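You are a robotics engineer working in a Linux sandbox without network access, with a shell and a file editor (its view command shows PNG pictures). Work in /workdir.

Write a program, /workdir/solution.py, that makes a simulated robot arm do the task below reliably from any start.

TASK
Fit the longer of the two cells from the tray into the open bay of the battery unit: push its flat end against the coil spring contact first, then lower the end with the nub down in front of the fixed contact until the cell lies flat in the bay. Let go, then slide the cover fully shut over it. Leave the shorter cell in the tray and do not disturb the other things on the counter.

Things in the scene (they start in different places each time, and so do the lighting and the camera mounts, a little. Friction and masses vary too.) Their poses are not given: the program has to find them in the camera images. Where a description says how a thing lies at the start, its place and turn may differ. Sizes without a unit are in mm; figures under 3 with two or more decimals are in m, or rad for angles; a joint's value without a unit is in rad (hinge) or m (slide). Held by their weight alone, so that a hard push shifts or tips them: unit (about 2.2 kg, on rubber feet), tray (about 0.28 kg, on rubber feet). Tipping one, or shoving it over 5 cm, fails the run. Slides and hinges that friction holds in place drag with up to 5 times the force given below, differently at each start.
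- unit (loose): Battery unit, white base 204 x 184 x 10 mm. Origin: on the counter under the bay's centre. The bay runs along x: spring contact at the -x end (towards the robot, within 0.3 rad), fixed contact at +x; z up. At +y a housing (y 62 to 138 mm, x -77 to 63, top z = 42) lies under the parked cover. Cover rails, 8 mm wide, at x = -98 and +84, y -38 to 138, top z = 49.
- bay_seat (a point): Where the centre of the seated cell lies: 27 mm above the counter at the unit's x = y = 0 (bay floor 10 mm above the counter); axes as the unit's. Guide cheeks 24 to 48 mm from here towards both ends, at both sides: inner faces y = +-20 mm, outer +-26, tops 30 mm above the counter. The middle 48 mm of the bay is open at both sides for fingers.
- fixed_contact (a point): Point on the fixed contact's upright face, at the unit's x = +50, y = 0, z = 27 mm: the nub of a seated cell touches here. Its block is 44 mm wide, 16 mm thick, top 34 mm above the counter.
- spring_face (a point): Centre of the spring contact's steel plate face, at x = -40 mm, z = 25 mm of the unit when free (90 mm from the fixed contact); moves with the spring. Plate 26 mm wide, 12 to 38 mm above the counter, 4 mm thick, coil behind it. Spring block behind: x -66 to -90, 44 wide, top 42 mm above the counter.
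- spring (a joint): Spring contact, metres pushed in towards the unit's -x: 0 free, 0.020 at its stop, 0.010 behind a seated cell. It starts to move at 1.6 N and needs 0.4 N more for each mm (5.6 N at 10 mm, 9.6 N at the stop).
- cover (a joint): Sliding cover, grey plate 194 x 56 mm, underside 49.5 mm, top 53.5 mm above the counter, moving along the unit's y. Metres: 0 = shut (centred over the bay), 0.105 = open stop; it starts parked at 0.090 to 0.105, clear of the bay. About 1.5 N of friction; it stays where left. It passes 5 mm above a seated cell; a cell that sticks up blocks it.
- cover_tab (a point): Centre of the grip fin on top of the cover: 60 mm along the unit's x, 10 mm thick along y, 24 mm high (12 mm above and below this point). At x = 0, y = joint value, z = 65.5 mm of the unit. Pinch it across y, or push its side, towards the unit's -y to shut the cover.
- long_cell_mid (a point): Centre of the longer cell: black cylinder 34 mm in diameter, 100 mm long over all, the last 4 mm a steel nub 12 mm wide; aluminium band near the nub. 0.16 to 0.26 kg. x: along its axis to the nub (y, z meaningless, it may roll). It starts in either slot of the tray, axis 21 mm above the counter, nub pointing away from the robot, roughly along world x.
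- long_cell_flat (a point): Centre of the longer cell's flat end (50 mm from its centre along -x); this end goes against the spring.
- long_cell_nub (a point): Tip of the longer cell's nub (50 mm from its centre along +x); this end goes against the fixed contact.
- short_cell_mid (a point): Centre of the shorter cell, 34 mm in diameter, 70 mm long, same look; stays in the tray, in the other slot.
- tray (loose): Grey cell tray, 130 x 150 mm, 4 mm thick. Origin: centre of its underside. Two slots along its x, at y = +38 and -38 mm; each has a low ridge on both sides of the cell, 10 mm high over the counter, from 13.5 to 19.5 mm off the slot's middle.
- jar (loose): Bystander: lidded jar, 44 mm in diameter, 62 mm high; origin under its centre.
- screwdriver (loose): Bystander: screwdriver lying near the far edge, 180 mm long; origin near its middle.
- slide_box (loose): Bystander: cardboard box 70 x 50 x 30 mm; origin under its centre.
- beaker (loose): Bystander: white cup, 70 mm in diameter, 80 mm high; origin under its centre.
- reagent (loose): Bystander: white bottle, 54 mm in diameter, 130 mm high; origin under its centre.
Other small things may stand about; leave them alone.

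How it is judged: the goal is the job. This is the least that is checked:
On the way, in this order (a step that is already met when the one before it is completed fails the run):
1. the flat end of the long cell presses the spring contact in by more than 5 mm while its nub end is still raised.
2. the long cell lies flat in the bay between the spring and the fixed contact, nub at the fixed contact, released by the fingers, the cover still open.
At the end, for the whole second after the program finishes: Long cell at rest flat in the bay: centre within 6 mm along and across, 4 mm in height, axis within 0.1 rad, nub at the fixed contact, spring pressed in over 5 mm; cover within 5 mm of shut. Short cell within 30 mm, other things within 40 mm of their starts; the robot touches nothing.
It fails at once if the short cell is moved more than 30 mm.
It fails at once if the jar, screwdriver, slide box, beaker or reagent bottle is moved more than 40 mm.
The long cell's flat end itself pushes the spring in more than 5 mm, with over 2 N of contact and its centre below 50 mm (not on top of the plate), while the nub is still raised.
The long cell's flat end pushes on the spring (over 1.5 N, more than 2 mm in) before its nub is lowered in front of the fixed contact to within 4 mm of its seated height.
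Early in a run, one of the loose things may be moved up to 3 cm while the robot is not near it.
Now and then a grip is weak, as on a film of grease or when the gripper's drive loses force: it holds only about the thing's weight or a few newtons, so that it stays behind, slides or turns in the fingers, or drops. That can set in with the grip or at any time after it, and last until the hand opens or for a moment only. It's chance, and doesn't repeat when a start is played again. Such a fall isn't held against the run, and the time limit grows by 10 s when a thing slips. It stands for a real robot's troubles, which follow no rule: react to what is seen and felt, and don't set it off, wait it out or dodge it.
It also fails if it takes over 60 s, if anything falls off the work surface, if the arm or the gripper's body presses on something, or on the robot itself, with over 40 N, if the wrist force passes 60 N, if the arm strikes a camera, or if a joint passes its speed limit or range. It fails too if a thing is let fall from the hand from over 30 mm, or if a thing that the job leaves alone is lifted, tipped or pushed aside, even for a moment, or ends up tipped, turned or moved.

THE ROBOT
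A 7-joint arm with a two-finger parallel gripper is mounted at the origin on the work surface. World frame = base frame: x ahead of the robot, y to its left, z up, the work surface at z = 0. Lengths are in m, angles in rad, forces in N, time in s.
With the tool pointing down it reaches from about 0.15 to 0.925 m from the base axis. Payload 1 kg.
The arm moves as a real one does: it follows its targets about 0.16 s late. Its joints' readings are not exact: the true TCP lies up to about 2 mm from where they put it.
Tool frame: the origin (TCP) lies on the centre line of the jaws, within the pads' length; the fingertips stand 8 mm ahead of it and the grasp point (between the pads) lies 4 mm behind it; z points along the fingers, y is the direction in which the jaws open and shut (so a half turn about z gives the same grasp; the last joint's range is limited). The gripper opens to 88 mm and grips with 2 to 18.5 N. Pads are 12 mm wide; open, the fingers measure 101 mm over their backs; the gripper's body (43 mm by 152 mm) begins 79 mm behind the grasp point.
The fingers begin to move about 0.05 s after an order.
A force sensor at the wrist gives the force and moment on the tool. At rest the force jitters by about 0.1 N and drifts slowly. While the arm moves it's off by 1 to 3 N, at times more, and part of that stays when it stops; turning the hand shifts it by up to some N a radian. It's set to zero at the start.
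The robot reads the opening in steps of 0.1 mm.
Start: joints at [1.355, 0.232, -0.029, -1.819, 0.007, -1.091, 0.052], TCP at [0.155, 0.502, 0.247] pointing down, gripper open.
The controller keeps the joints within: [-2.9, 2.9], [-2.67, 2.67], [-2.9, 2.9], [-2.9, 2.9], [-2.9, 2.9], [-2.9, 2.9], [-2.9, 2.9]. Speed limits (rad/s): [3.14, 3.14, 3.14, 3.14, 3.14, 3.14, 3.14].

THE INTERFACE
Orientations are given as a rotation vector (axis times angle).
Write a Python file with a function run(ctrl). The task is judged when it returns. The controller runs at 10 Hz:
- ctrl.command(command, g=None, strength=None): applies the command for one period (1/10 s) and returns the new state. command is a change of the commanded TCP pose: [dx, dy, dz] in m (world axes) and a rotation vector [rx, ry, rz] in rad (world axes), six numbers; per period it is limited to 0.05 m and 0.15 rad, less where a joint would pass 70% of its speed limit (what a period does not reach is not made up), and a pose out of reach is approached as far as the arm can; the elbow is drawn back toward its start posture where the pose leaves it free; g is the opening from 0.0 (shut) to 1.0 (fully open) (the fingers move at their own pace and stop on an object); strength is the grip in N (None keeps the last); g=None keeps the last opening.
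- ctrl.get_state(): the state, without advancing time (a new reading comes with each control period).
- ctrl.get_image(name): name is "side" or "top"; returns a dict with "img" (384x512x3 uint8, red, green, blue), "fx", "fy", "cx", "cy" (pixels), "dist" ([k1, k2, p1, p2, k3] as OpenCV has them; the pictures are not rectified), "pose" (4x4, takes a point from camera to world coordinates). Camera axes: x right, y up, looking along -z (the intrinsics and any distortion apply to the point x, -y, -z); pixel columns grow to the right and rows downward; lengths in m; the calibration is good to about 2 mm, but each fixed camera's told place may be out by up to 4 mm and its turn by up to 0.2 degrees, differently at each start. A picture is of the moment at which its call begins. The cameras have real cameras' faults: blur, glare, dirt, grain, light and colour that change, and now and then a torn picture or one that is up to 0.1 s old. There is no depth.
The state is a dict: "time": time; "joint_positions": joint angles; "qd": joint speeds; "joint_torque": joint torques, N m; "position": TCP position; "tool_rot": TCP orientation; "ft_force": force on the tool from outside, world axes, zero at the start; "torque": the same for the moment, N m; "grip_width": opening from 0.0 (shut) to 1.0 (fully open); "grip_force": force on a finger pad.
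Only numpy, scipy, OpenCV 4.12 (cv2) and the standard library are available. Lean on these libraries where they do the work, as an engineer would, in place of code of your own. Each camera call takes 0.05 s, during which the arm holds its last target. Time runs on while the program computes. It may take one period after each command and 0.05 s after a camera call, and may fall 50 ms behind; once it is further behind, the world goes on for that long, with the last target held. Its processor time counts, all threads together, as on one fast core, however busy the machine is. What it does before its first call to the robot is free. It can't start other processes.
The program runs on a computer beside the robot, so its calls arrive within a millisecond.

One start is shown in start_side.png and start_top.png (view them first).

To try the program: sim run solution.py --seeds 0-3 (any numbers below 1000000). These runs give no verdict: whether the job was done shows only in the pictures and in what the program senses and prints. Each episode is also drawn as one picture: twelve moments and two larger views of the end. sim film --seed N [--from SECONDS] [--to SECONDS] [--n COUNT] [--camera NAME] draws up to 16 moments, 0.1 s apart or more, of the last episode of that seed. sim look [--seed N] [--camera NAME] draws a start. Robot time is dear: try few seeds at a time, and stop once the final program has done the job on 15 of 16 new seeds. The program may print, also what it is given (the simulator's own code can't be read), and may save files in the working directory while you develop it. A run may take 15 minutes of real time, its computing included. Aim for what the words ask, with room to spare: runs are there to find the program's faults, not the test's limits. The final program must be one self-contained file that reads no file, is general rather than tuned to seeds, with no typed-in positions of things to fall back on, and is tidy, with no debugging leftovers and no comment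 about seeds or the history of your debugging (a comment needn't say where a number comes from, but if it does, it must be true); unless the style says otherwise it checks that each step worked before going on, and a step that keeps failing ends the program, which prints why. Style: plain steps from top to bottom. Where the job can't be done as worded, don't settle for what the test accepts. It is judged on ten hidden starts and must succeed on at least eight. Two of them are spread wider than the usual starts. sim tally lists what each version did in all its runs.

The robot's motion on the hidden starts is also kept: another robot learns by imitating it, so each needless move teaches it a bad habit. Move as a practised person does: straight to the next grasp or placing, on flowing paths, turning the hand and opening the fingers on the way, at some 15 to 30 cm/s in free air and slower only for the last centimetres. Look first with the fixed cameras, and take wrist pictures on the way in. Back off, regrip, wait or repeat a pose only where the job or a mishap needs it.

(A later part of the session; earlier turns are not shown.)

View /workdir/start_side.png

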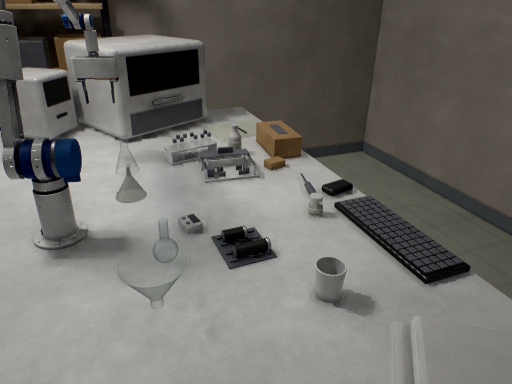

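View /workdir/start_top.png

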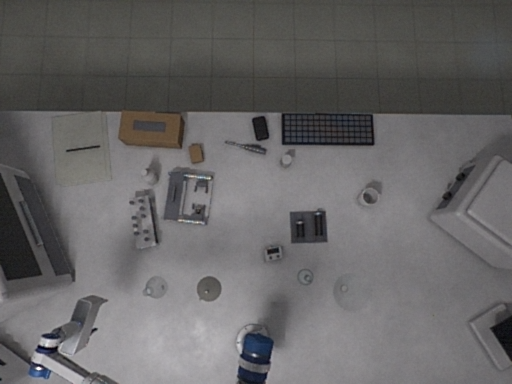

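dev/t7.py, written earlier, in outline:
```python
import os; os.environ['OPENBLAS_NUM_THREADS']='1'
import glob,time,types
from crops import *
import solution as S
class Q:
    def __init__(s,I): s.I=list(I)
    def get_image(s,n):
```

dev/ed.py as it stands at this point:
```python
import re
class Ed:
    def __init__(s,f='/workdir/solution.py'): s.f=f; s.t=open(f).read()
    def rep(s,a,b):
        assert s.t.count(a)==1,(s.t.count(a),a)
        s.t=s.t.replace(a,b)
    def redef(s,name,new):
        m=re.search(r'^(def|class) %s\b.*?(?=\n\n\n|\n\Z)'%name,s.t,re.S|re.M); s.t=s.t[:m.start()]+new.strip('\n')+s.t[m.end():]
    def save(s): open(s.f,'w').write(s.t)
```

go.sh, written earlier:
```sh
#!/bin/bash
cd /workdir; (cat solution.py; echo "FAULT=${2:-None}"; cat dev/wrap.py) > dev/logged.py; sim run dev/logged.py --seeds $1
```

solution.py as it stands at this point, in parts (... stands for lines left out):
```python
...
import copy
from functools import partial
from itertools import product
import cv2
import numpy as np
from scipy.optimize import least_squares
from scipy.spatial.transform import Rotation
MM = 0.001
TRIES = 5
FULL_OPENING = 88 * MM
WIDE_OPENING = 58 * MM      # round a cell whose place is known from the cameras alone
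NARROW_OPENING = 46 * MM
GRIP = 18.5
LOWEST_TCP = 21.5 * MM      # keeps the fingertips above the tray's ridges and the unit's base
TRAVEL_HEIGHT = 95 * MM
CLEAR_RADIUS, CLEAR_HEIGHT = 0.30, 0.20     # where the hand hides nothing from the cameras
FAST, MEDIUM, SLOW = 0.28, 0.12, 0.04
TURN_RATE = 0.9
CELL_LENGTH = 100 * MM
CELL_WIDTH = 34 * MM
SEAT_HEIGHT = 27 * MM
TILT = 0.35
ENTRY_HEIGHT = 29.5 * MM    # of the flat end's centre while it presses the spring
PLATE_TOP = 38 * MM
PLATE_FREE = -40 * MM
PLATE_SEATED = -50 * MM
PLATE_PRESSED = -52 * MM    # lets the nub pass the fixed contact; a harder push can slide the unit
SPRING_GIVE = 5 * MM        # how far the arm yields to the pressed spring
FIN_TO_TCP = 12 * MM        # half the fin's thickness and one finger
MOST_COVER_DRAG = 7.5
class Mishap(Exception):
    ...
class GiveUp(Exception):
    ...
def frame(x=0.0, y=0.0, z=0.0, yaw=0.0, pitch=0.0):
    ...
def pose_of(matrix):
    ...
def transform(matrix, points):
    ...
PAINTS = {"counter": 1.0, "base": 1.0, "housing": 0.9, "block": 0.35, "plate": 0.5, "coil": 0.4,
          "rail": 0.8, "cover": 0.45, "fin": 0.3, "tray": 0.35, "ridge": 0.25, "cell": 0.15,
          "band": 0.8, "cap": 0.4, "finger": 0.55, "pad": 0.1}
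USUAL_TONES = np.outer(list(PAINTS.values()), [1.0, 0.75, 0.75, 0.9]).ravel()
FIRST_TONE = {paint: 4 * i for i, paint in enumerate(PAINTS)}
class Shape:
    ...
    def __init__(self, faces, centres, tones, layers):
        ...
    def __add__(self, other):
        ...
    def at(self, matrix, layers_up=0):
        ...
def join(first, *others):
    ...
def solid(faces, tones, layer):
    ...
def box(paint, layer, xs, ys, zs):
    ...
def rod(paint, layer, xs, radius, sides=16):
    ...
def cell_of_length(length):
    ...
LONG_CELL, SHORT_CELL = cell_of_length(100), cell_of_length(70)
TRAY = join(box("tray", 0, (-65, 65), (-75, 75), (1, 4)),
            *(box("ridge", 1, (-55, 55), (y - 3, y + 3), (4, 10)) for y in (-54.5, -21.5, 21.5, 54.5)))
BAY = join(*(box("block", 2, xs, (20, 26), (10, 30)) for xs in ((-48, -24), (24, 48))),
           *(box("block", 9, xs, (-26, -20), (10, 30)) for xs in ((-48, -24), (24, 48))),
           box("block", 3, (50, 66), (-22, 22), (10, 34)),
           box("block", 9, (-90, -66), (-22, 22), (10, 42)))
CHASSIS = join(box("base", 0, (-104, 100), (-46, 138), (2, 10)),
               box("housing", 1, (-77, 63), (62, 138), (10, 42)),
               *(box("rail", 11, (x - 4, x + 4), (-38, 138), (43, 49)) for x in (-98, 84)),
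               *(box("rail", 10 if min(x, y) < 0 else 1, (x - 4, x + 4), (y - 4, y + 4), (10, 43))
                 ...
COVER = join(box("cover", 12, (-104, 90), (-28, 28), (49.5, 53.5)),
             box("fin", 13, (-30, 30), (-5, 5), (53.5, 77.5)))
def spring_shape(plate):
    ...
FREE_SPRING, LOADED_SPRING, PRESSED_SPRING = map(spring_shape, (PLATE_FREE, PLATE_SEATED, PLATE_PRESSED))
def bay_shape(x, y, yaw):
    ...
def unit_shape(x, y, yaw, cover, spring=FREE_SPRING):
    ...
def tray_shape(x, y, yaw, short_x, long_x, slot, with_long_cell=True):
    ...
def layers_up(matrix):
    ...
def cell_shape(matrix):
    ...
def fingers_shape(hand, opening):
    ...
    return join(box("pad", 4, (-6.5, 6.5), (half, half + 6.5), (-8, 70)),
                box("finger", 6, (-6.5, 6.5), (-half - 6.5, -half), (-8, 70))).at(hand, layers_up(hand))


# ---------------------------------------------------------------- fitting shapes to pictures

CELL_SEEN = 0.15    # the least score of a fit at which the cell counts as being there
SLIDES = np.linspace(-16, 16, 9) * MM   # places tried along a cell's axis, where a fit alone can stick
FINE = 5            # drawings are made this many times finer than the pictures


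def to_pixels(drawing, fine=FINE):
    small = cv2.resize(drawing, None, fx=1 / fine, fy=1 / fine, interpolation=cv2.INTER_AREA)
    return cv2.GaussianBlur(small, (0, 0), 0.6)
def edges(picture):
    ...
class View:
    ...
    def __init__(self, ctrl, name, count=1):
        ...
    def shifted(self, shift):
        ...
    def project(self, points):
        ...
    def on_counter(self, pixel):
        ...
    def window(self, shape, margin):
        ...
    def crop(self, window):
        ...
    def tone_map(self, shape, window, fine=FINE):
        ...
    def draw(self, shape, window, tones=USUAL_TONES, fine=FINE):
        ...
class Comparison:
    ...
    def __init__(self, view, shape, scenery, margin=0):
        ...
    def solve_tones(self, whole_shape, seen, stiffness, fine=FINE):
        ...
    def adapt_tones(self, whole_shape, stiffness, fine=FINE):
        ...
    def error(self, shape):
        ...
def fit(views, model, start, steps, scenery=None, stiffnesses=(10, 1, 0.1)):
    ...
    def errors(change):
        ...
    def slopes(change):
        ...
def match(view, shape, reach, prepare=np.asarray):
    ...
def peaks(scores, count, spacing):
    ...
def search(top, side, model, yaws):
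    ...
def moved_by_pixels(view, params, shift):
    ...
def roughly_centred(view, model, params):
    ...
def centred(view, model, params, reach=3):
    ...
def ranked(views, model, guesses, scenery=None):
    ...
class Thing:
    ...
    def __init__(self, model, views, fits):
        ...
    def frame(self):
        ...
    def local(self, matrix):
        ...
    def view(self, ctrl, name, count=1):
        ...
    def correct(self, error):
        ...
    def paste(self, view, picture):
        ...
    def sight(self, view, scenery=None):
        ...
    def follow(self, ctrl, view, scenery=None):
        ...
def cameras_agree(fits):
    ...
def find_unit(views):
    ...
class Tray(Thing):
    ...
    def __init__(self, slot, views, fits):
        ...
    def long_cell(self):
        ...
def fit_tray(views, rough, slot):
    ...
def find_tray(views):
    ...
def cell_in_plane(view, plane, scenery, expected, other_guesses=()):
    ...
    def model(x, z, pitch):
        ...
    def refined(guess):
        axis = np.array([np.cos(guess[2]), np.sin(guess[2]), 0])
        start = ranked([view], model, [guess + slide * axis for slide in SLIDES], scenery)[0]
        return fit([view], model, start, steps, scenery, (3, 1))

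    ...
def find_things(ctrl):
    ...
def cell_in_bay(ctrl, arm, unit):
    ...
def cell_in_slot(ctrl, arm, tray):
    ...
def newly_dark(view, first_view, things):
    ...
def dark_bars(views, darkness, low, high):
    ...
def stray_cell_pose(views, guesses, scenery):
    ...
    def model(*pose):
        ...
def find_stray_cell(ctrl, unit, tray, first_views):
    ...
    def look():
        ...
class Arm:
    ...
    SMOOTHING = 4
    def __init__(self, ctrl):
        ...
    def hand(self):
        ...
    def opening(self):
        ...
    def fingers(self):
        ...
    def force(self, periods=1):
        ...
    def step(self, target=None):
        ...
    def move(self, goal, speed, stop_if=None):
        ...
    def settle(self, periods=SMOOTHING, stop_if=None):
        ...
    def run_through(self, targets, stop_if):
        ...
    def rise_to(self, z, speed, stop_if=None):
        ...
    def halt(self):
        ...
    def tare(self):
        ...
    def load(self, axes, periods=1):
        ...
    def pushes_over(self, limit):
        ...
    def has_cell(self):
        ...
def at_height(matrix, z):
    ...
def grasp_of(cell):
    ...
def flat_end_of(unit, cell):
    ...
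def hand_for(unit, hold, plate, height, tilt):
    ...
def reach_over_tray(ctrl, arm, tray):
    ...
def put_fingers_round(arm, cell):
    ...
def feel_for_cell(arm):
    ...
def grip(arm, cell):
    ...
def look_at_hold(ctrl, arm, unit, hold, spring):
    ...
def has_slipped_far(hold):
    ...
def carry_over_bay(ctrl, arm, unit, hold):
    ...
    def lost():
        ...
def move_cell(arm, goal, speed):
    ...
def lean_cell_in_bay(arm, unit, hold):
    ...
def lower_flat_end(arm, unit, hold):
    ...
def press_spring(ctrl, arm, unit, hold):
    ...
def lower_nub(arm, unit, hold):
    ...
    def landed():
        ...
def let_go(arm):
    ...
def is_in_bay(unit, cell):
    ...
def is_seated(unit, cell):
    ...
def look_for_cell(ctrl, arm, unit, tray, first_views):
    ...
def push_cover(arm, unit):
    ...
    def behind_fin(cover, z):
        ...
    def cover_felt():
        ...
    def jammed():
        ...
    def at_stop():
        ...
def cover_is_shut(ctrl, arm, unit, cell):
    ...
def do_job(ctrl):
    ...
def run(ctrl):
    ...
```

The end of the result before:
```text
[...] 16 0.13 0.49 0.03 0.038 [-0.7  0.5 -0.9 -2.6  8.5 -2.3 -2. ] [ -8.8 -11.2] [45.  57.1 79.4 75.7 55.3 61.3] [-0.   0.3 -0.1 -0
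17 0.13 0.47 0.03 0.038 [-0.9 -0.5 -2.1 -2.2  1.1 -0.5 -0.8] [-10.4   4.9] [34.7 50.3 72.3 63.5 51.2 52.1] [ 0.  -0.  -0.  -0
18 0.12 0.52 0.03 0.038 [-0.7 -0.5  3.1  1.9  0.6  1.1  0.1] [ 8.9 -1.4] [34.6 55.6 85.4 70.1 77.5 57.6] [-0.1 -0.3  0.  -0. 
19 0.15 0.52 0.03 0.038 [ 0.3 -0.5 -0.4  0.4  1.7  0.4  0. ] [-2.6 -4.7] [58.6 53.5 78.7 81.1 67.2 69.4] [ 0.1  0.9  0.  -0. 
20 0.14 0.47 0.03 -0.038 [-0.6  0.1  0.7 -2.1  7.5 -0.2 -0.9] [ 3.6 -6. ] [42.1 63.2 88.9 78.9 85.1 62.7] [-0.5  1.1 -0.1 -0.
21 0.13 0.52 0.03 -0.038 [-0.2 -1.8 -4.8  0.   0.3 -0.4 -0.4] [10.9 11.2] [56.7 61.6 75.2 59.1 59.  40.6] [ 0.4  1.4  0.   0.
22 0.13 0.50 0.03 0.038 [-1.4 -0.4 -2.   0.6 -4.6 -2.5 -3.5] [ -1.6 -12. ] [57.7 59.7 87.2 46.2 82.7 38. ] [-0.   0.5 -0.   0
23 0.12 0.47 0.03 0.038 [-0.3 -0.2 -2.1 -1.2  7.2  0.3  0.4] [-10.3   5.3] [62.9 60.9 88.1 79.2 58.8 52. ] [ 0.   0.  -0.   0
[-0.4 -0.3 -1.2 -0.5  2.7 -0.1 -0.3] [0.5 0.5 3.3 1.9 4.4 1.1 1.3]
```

```bash
cd /workdir/dev; cat > t8.py <<'E'
from t7 import *
from multiprocessing import Pool
CASES=[]
for f in sorted(glob.glob('../data/r_*.pkl')):
    if '3801238' in f: continue
    L,I=pickle.load(open(f,'rb')); u,t,fv=find_things(Q(I[:6])); last=-9
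    for tag,n,st,im,P in I:
        if n!='side' or P is None or st['time']-last<.6 or tag not in('carry_over_bay','press_spring','insert_cell'): continue
        last=st['time']; setp((u,t),P); arm=Arm(types.SimpleNamespace(get_state=lambda:st))
        v=u.view(C(im),'side'); u.follow(C(im),v,cell_shape(arm.hand)+arm.fingers)
        x=(.0095,-.0058,-.168) if '4087266' in f and 8.5<last<10 else (.012,-.0015,-.05) if '4063879' in f and last<17.5 else (0,0,0)
        sc=unit_shape(*u.params,FREE_SPRING if tag[0]=='c' else PRESSED_SPRING)+arm.fingers; H=arm.hand
        ref=fit([v],lambda x,z,p:cell_shape(H@frame(x,0,z,0,p)),x,np.array([.002,.002,.04]),sc,(3,1,1,.3))[0]
        CASES.append((v,H,sc,ref))
def rk(v,model,gs,sc,st):
    shapes=[model(*g) for g in gs]; c=Comparison(v,join(*shapes),sc)
    return gs[np.argmin([c.adapt_tones(s+sc,st,fine=3) for s in shapes])]
def one(a):
    i,(band,plan)=a; v,H,sc,ref=CASES[i]; model=lambda x,z,p:cell_shape(H@frame(x,0,z,0,p)); rng=np.random.default_rng(i); o=[]
    k=FIRST_TONE['band']; S.USUAL_TONES[k:k+4]=band*np.array([1,.75,.75,.9])
    for j in range(6):
        p=ref+rng.uniform(-1,1,3)*[.013,.004,.12]*(1 if j>1 else .25); t=time.process_time()
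        for r,f in plan:
            if r: p=rk(v,model,[p+s*np.array([np.cos(p[2]),np.sin(p[2]),0]) for s in SLIDES],sc,r)
            p,s=fit([v],model,p,np.array([.002,.002,.04]),sc,f)
        o.append(np.r_[(p-ref)*1e3,s,time.process_time()-t])
    return o
P=Pool(4);print(len(CASES))
for band in (.8,.5):
  for plan in ([(10,(3,1))],[(2,(3,1))],[(10,(30,3))],[(0,(30,)),(10,(10,1))],[(0,(30,)),(2,(10,1))],[(0,(100,)),(2,(100,10))],[(0,(10,)),(1,(3,.3))],[(3,(30,)),(3,(10,1))]):
    o=np.array(P.map(one,[(i,(band,plan)) for i in range(len(CASES))])); bad=np.abs(o[...,0])>3
    print(band,plan,'bad near',bad[:,:2].sum(),'far',bad[:,2:].sum(),'rms',np.sqrt((o[~bad][:,:3]**2).mean(0)).round(2).tolist(),'minscore %.2f t %.3f'%(o[~bad][:,3].min(),o[...,4].mean()))
E
python3 t8.py
```

```text
25
0.8 [(10, (3, 1))] bad near 0 far 0 rms [0.29, 0.68, 19.48] minscore 0.23 t 0.037
0.8 [(2, (3, 1))] bad near 0 far 0 rms [0.29, 0.68, 19.48] minscore 0.23 t 0.036
0.8 [(10, (30, 3))] bad near 0 far 0 rms [0.34, 0.66, 22.95] minscore 0.17 t 0.035
0.8 [(0, (30,)), (10, (10, 1))] bad near 0 far 0 rms [0.28, 0.58, 18.38] minscore 0.20 t 0.046
0.8 [(0, (30,)), (2, (10, 1))] bad near 0 far 0 rms [0.28, 0.57, 18.38] minscore 0.20 t 0.044
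0.8 [(0, (100,)), (2, (100, 10))] bad near 0 far 0 rms [0.43, 0.94, 34.54] minscore 0.16 t 0.046
0.8 [(0, (10,)), (1, (3, 0.3))] bad near 0 far 0 rms [0.22, 0.53, 13.82] minscore 0.26 t 0.046
0.8 [(3, (30,)), (3, (10, 1))] bad near 0 far 0 rms [0.26, 0.59, 18.54] minscore 0.23 t 0.065
0.5 [(10, (3, 1))] bad near 6 far 13 rms [0.32, 0.75, 20.9] minscore 0.23 t 0.037
0.5 [(2, (3, 1))] bad near 3 far 5 rms [0.32, 0.72, 20.45] minscore 0.21 t 0.035
0.5 [(10, (30, 3))] bad near 6 far 13 rms [0.39, 0.69, 24.18] minscore 0.16 t 0.038
0.5 [(0, (30,)), (10, (10, 1))] bad near 4 far 11 rms [0.26, 0.61, 17.66] minscore 0.23 t 0.047
0.5 [(0, (30,)), (2, (10, 1))] bad near 0 far 4 rms [0.26, 0.59, 17.32] minscore 0.23 t 0.047
0.5 [(0, (100,)), (2, (100, 10))] bad near 0 far 4 rms [0.63, 0.91, 33.2] minscore 0.13 t 0.047
0.5 [(0, (10,)), (1, (3, 0.3))] bad near 0 far 4 rms [0.22, 0.55, 14.54] minscore 0.30 t 0.047
0.5 [(3, (30,)), (3, (10, 1))] bad near 3 far 7 rms [0.25, 0.57, 17.78] minscore 0.24 t 0.066
```

```bash
cd /workdir/dev; python3 - <<'E'
from ed import *
e=Ed()
e.rep("np.linspace(-16, 16, 9) * MM","np.linspace(-20, 20, 11) * MM")
e.rep('''        axis = np.array([np.cos(guess[2]), np.sin(guess[2]), 0])
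        start = ranked([view], model, [guess + slide * axis for slide in SLIDES], scenery)[0]
        return fit([view], model, start, steps, scenery, (3, 1))''','''        rough, _ = fit([view], model, guess, steps, scenery, (10,))
        axis = np.array([np.cos(rough[2]), np.sin(rough[2]), 0])
        start = ranked([view], model, [rough + slide * axis for slide in SLIDES], scenery)[0]
        return fit([view], model, start, steps, scenery, (3, 0.3))''')
e.save()
E
F='grep -v -e drawn -e "1 run"'; ./go.sh 9-9; ./go.sh 11-11 "('carry_over_bay',1.2,'drop')"; ./go.sh 12-12 "('lower_flat_end',0.0,'drop')"; ./go.sh 14-14 "('lower_nub',0.1,2.0)"
```

```text
seed 9: ran (16.18 s, 0.98 s of it while the program computed)
  peaks (forces smoothed over 0.04 s; joint_speed as a share of its limit): {'wrist_N': 9.86, 'joint_speed': 0.27}
  printed:
      0.9 find_things [616.0 -42.3 165.1  98.6] [ 616.2 -218.9  697.9  -13.2  -13.3] 
      4.1 sight Tray side [ 0.1  0.0 -0.8 -1.6 -1.3]
      5.9 feel_for_cell [0.0 0.0]
      6.1 sight Thing top [18.8  8.6 -2.9 -2.7]
      6.1 sight Thing top [18.9  8.3 -0.3 -1.3]
      7.8 sight Thing side [-0.5 -0.5 -0.2  1.7]
      7.9 cell_in_plane [ -1.1   0.0  -2.3   0.0 -31.2] 0.3903
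      9.5 sight Thing side [-0.3 -0.9 -5.6  2.6]
      9.6 cell_in_plane [-1.0  0.0 -0.0  0.0  1.6] 0.2868
      11.1 sight Thing side [ 0.6 -1.5 -6.8  3.2]
      11.1 cell_in_plane [ 1.2  0.0 27.0  0.0 -4.8] 0.2713
    Done: the long cell is seated and the cover is shut.
       press_spring [-1.0  0.5 49.1] [ 6.1 -0.7 -0.5]
       lower_nub [-0.4  0.7 27.7] [4.7 0.7 7.5]
       cover felt 0.3  F 6.7 unit moved [ 1.6 -1.2]
      unit end [635.7 -35.2 173.4   1.5]
      14.9 sight Tray top [-0.5  0.2 -2.9  1.3  0.0]
      log 3811712
seed 9 drawn, picture: /workdir/pics/film_40_9.png
1 run
seed 11: stopped at 12.17 s: the force at the wrist passed 60 N (12.17 s, 1.31 s of it while the program computed)
  peaks (forces smoothed over 0.04 s; joint_speed as a share of its limit): {'wrist_N': 63.16, 'joint_speed': 0.26}
  printed:
      1.0 find_things [ 502.0  159.4 -281.2   97.7] [ 380.8 -279.3 -729.6    3.8   10.1] 
      3.9 sight Tray side [-0.1 -0.2  3.7  0.4  0.7]
      5.7 feel_for_cell [0.0 0.0]
      5.9 sight Thing top [-8.3 25.6  1.3 -1.7]
      5.9 sight Thing top [-8.4 25.4 -0.8 -1.6]
    Mishap: the cell slipped out of the fingers.
      9.0 sight Thing top [ 0.3 -0.0 -3.5 -0.0]
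      9.0 sight Tray top [ 0.4  0.6  4.9 -1.0 -1.2]
      10.3 find_stray_cell [ 553.1   99.0   20.0 -400.3   13.9]
    The cell is not seated.
    Mishap: the fingers met something on the way down.
      unit end [ 493.8  184.7 -282.0   96.1]
seed 11 drawn, picture: /workdir/pics/film_41_11.png
1 run
seed 12: ran (20.7 s, 1.95 s of it while the program computed)
  peaks (forces smoothed over 0.04 s; joint_speed as a share of its limit): {'wrist_N': 31.0, 'joint_speed': 0.32}
  printed:
      0.9 find_things [ 441.5  187.3 -189.7  101.0] [ 536.8 -293.0 -538.2   -9.4   10.3] 
      4.1 sight Tray side [ 0.0 -0.1  7.3  0.1 -0.8]
      5.9 feel_for_cell [-1.5 -2.4]
      6.0 sight Thing top [-13.5   8.3  -0.8  -0.1]
      6.1 sight Thing top [-13.5   8.2  -0.9  -0.0]
      8.6 sight Thing side [-0.5 -1.5 -4.4  3.9]
      8.7 cell_in_plane [ -0.6   0.0   3.5   0.0 -35.3] 0.5316
      9.3 cell_in_plane [ -0.5   0.0   4.2   0.0 -40.4] 0.5139
    Mishap: the cell slipped out in the bay.
      10.1 sight Thing side [-0.5 -2.0 -5.2  4.3]
      10.3 cell_in_plane [ 12.9   0.0  39.0   0.0 260.7] 0.6863
    The cell is not seated.
      12.2 sight Thing side [-0.2 -1.5 -2.3  2.7]
      12.3 cell_in_plane [ 0.1  0.0  4.8  0.0 49.0] 0.5250
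      13.0 cell_in_plane [ 0.3  0.0  5.2  0.0 53.5] 0.5641
    Mishap: the nub did not go down in front of the fixed contact.
      15.4 sight Thing side [-0.8 -0.4  4.2  2.5]
      15.5 cell_in_plane [-0.4  0.0 29.3  0.0 -9.4] 0.6540
    Done: the long cell is seated and the cover is shut.
       press_spring [-3.2 -0.2 47.5] [ 8.0 -3.3 -0.4]
       lower_nub [-5.3 -0.6 27.1] [-0.4 -5.0 25.2]
       cover felt -3.5  F 9.1 unit moved [-0.0 -1.0]
      unit end [ 425.6  192.2 -194.3    1.1]
      19.4 sight Tray top [ 0.2  0.7 -1.8  0.2  0.0]
      log 3927132
seed 12 drawn, picture: /workdir/pics/film_42_12.png
1 run
seed 14: ran (21.25 s, 1.45 s of it while the program computed)
  peaks (forces smoothed over 0.04 s; joint_speed as a share of its limit): {'wrist_N': 14.39, 'joint_speed': 0.26}
  printed:
      1.0 find_things [492.0 122.2 216.4  97.7] [ 598.4 -317.0 -100.3    3.2   -1.0] 
      4.2 sight Tray side [-0.1 -0.0 -0.0 -0.0 -0.1]
      6.0 feel_for_cell [-0.3 -2.7]
      6.2 sight Thing top [20.8 -4.0 -1.2  0.2]
      6.2 sight Thing top [21.0 -4.1  1.4  0.4]
      8.6 sight Thing side [-0.1 -2.2 -1.5 -1.7]
      8.7 cell_in_plane [ -3.4   0.0   2.4   0.0 -17.9] 0.5777
      10.3 sight Thing side [ 0.4 -1.4 -0.3 -2.4]
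      10.4 cell_in_plane [-2.1  0.0  1.4  0.0 21.7] 0.4795
      12.2 sight Thing side [-0.3 -2.4  8.5  0.7]
      12.4 cell_in_plane [ 12.3   0.0  40.2   0.0 295.2] 0.5112
    The cell is not seated.
      14.3 sight Thing side [ 1.1 -1.4 -2.7 -2.7]
      14.4 cell_in_plane [ 0.2  0.0  0.7  0.0 12.8] 0.4847
      15.7 sight Thing side [ 0.3 -1.8  1.5 -1.8]
      15.8 cell_in_plane [-0.7  0.0 27.8  0.0  9.8] 0.5901
    Done: the long cell is seated and the cover is shut.
       press_spring [-2.2  0.6 47.8] [ 6.9 -1.0 -1.5]
       lower_nub [-2.0 -0.2 28.1] [ 3.2 -0.6 11.7]
       cover felt -3.0  F 11.5 unit moved [ 0.9 -1.7]
      unit end [512.9 113.6 214.7   1.3]
      19.9 sight Tray top [ 0.2 -0.1 -1.8  0.3  0.0]
      log 4035198
seed 14 drawn, picture: /workdir/pics/film_43_14.png
1 run
```

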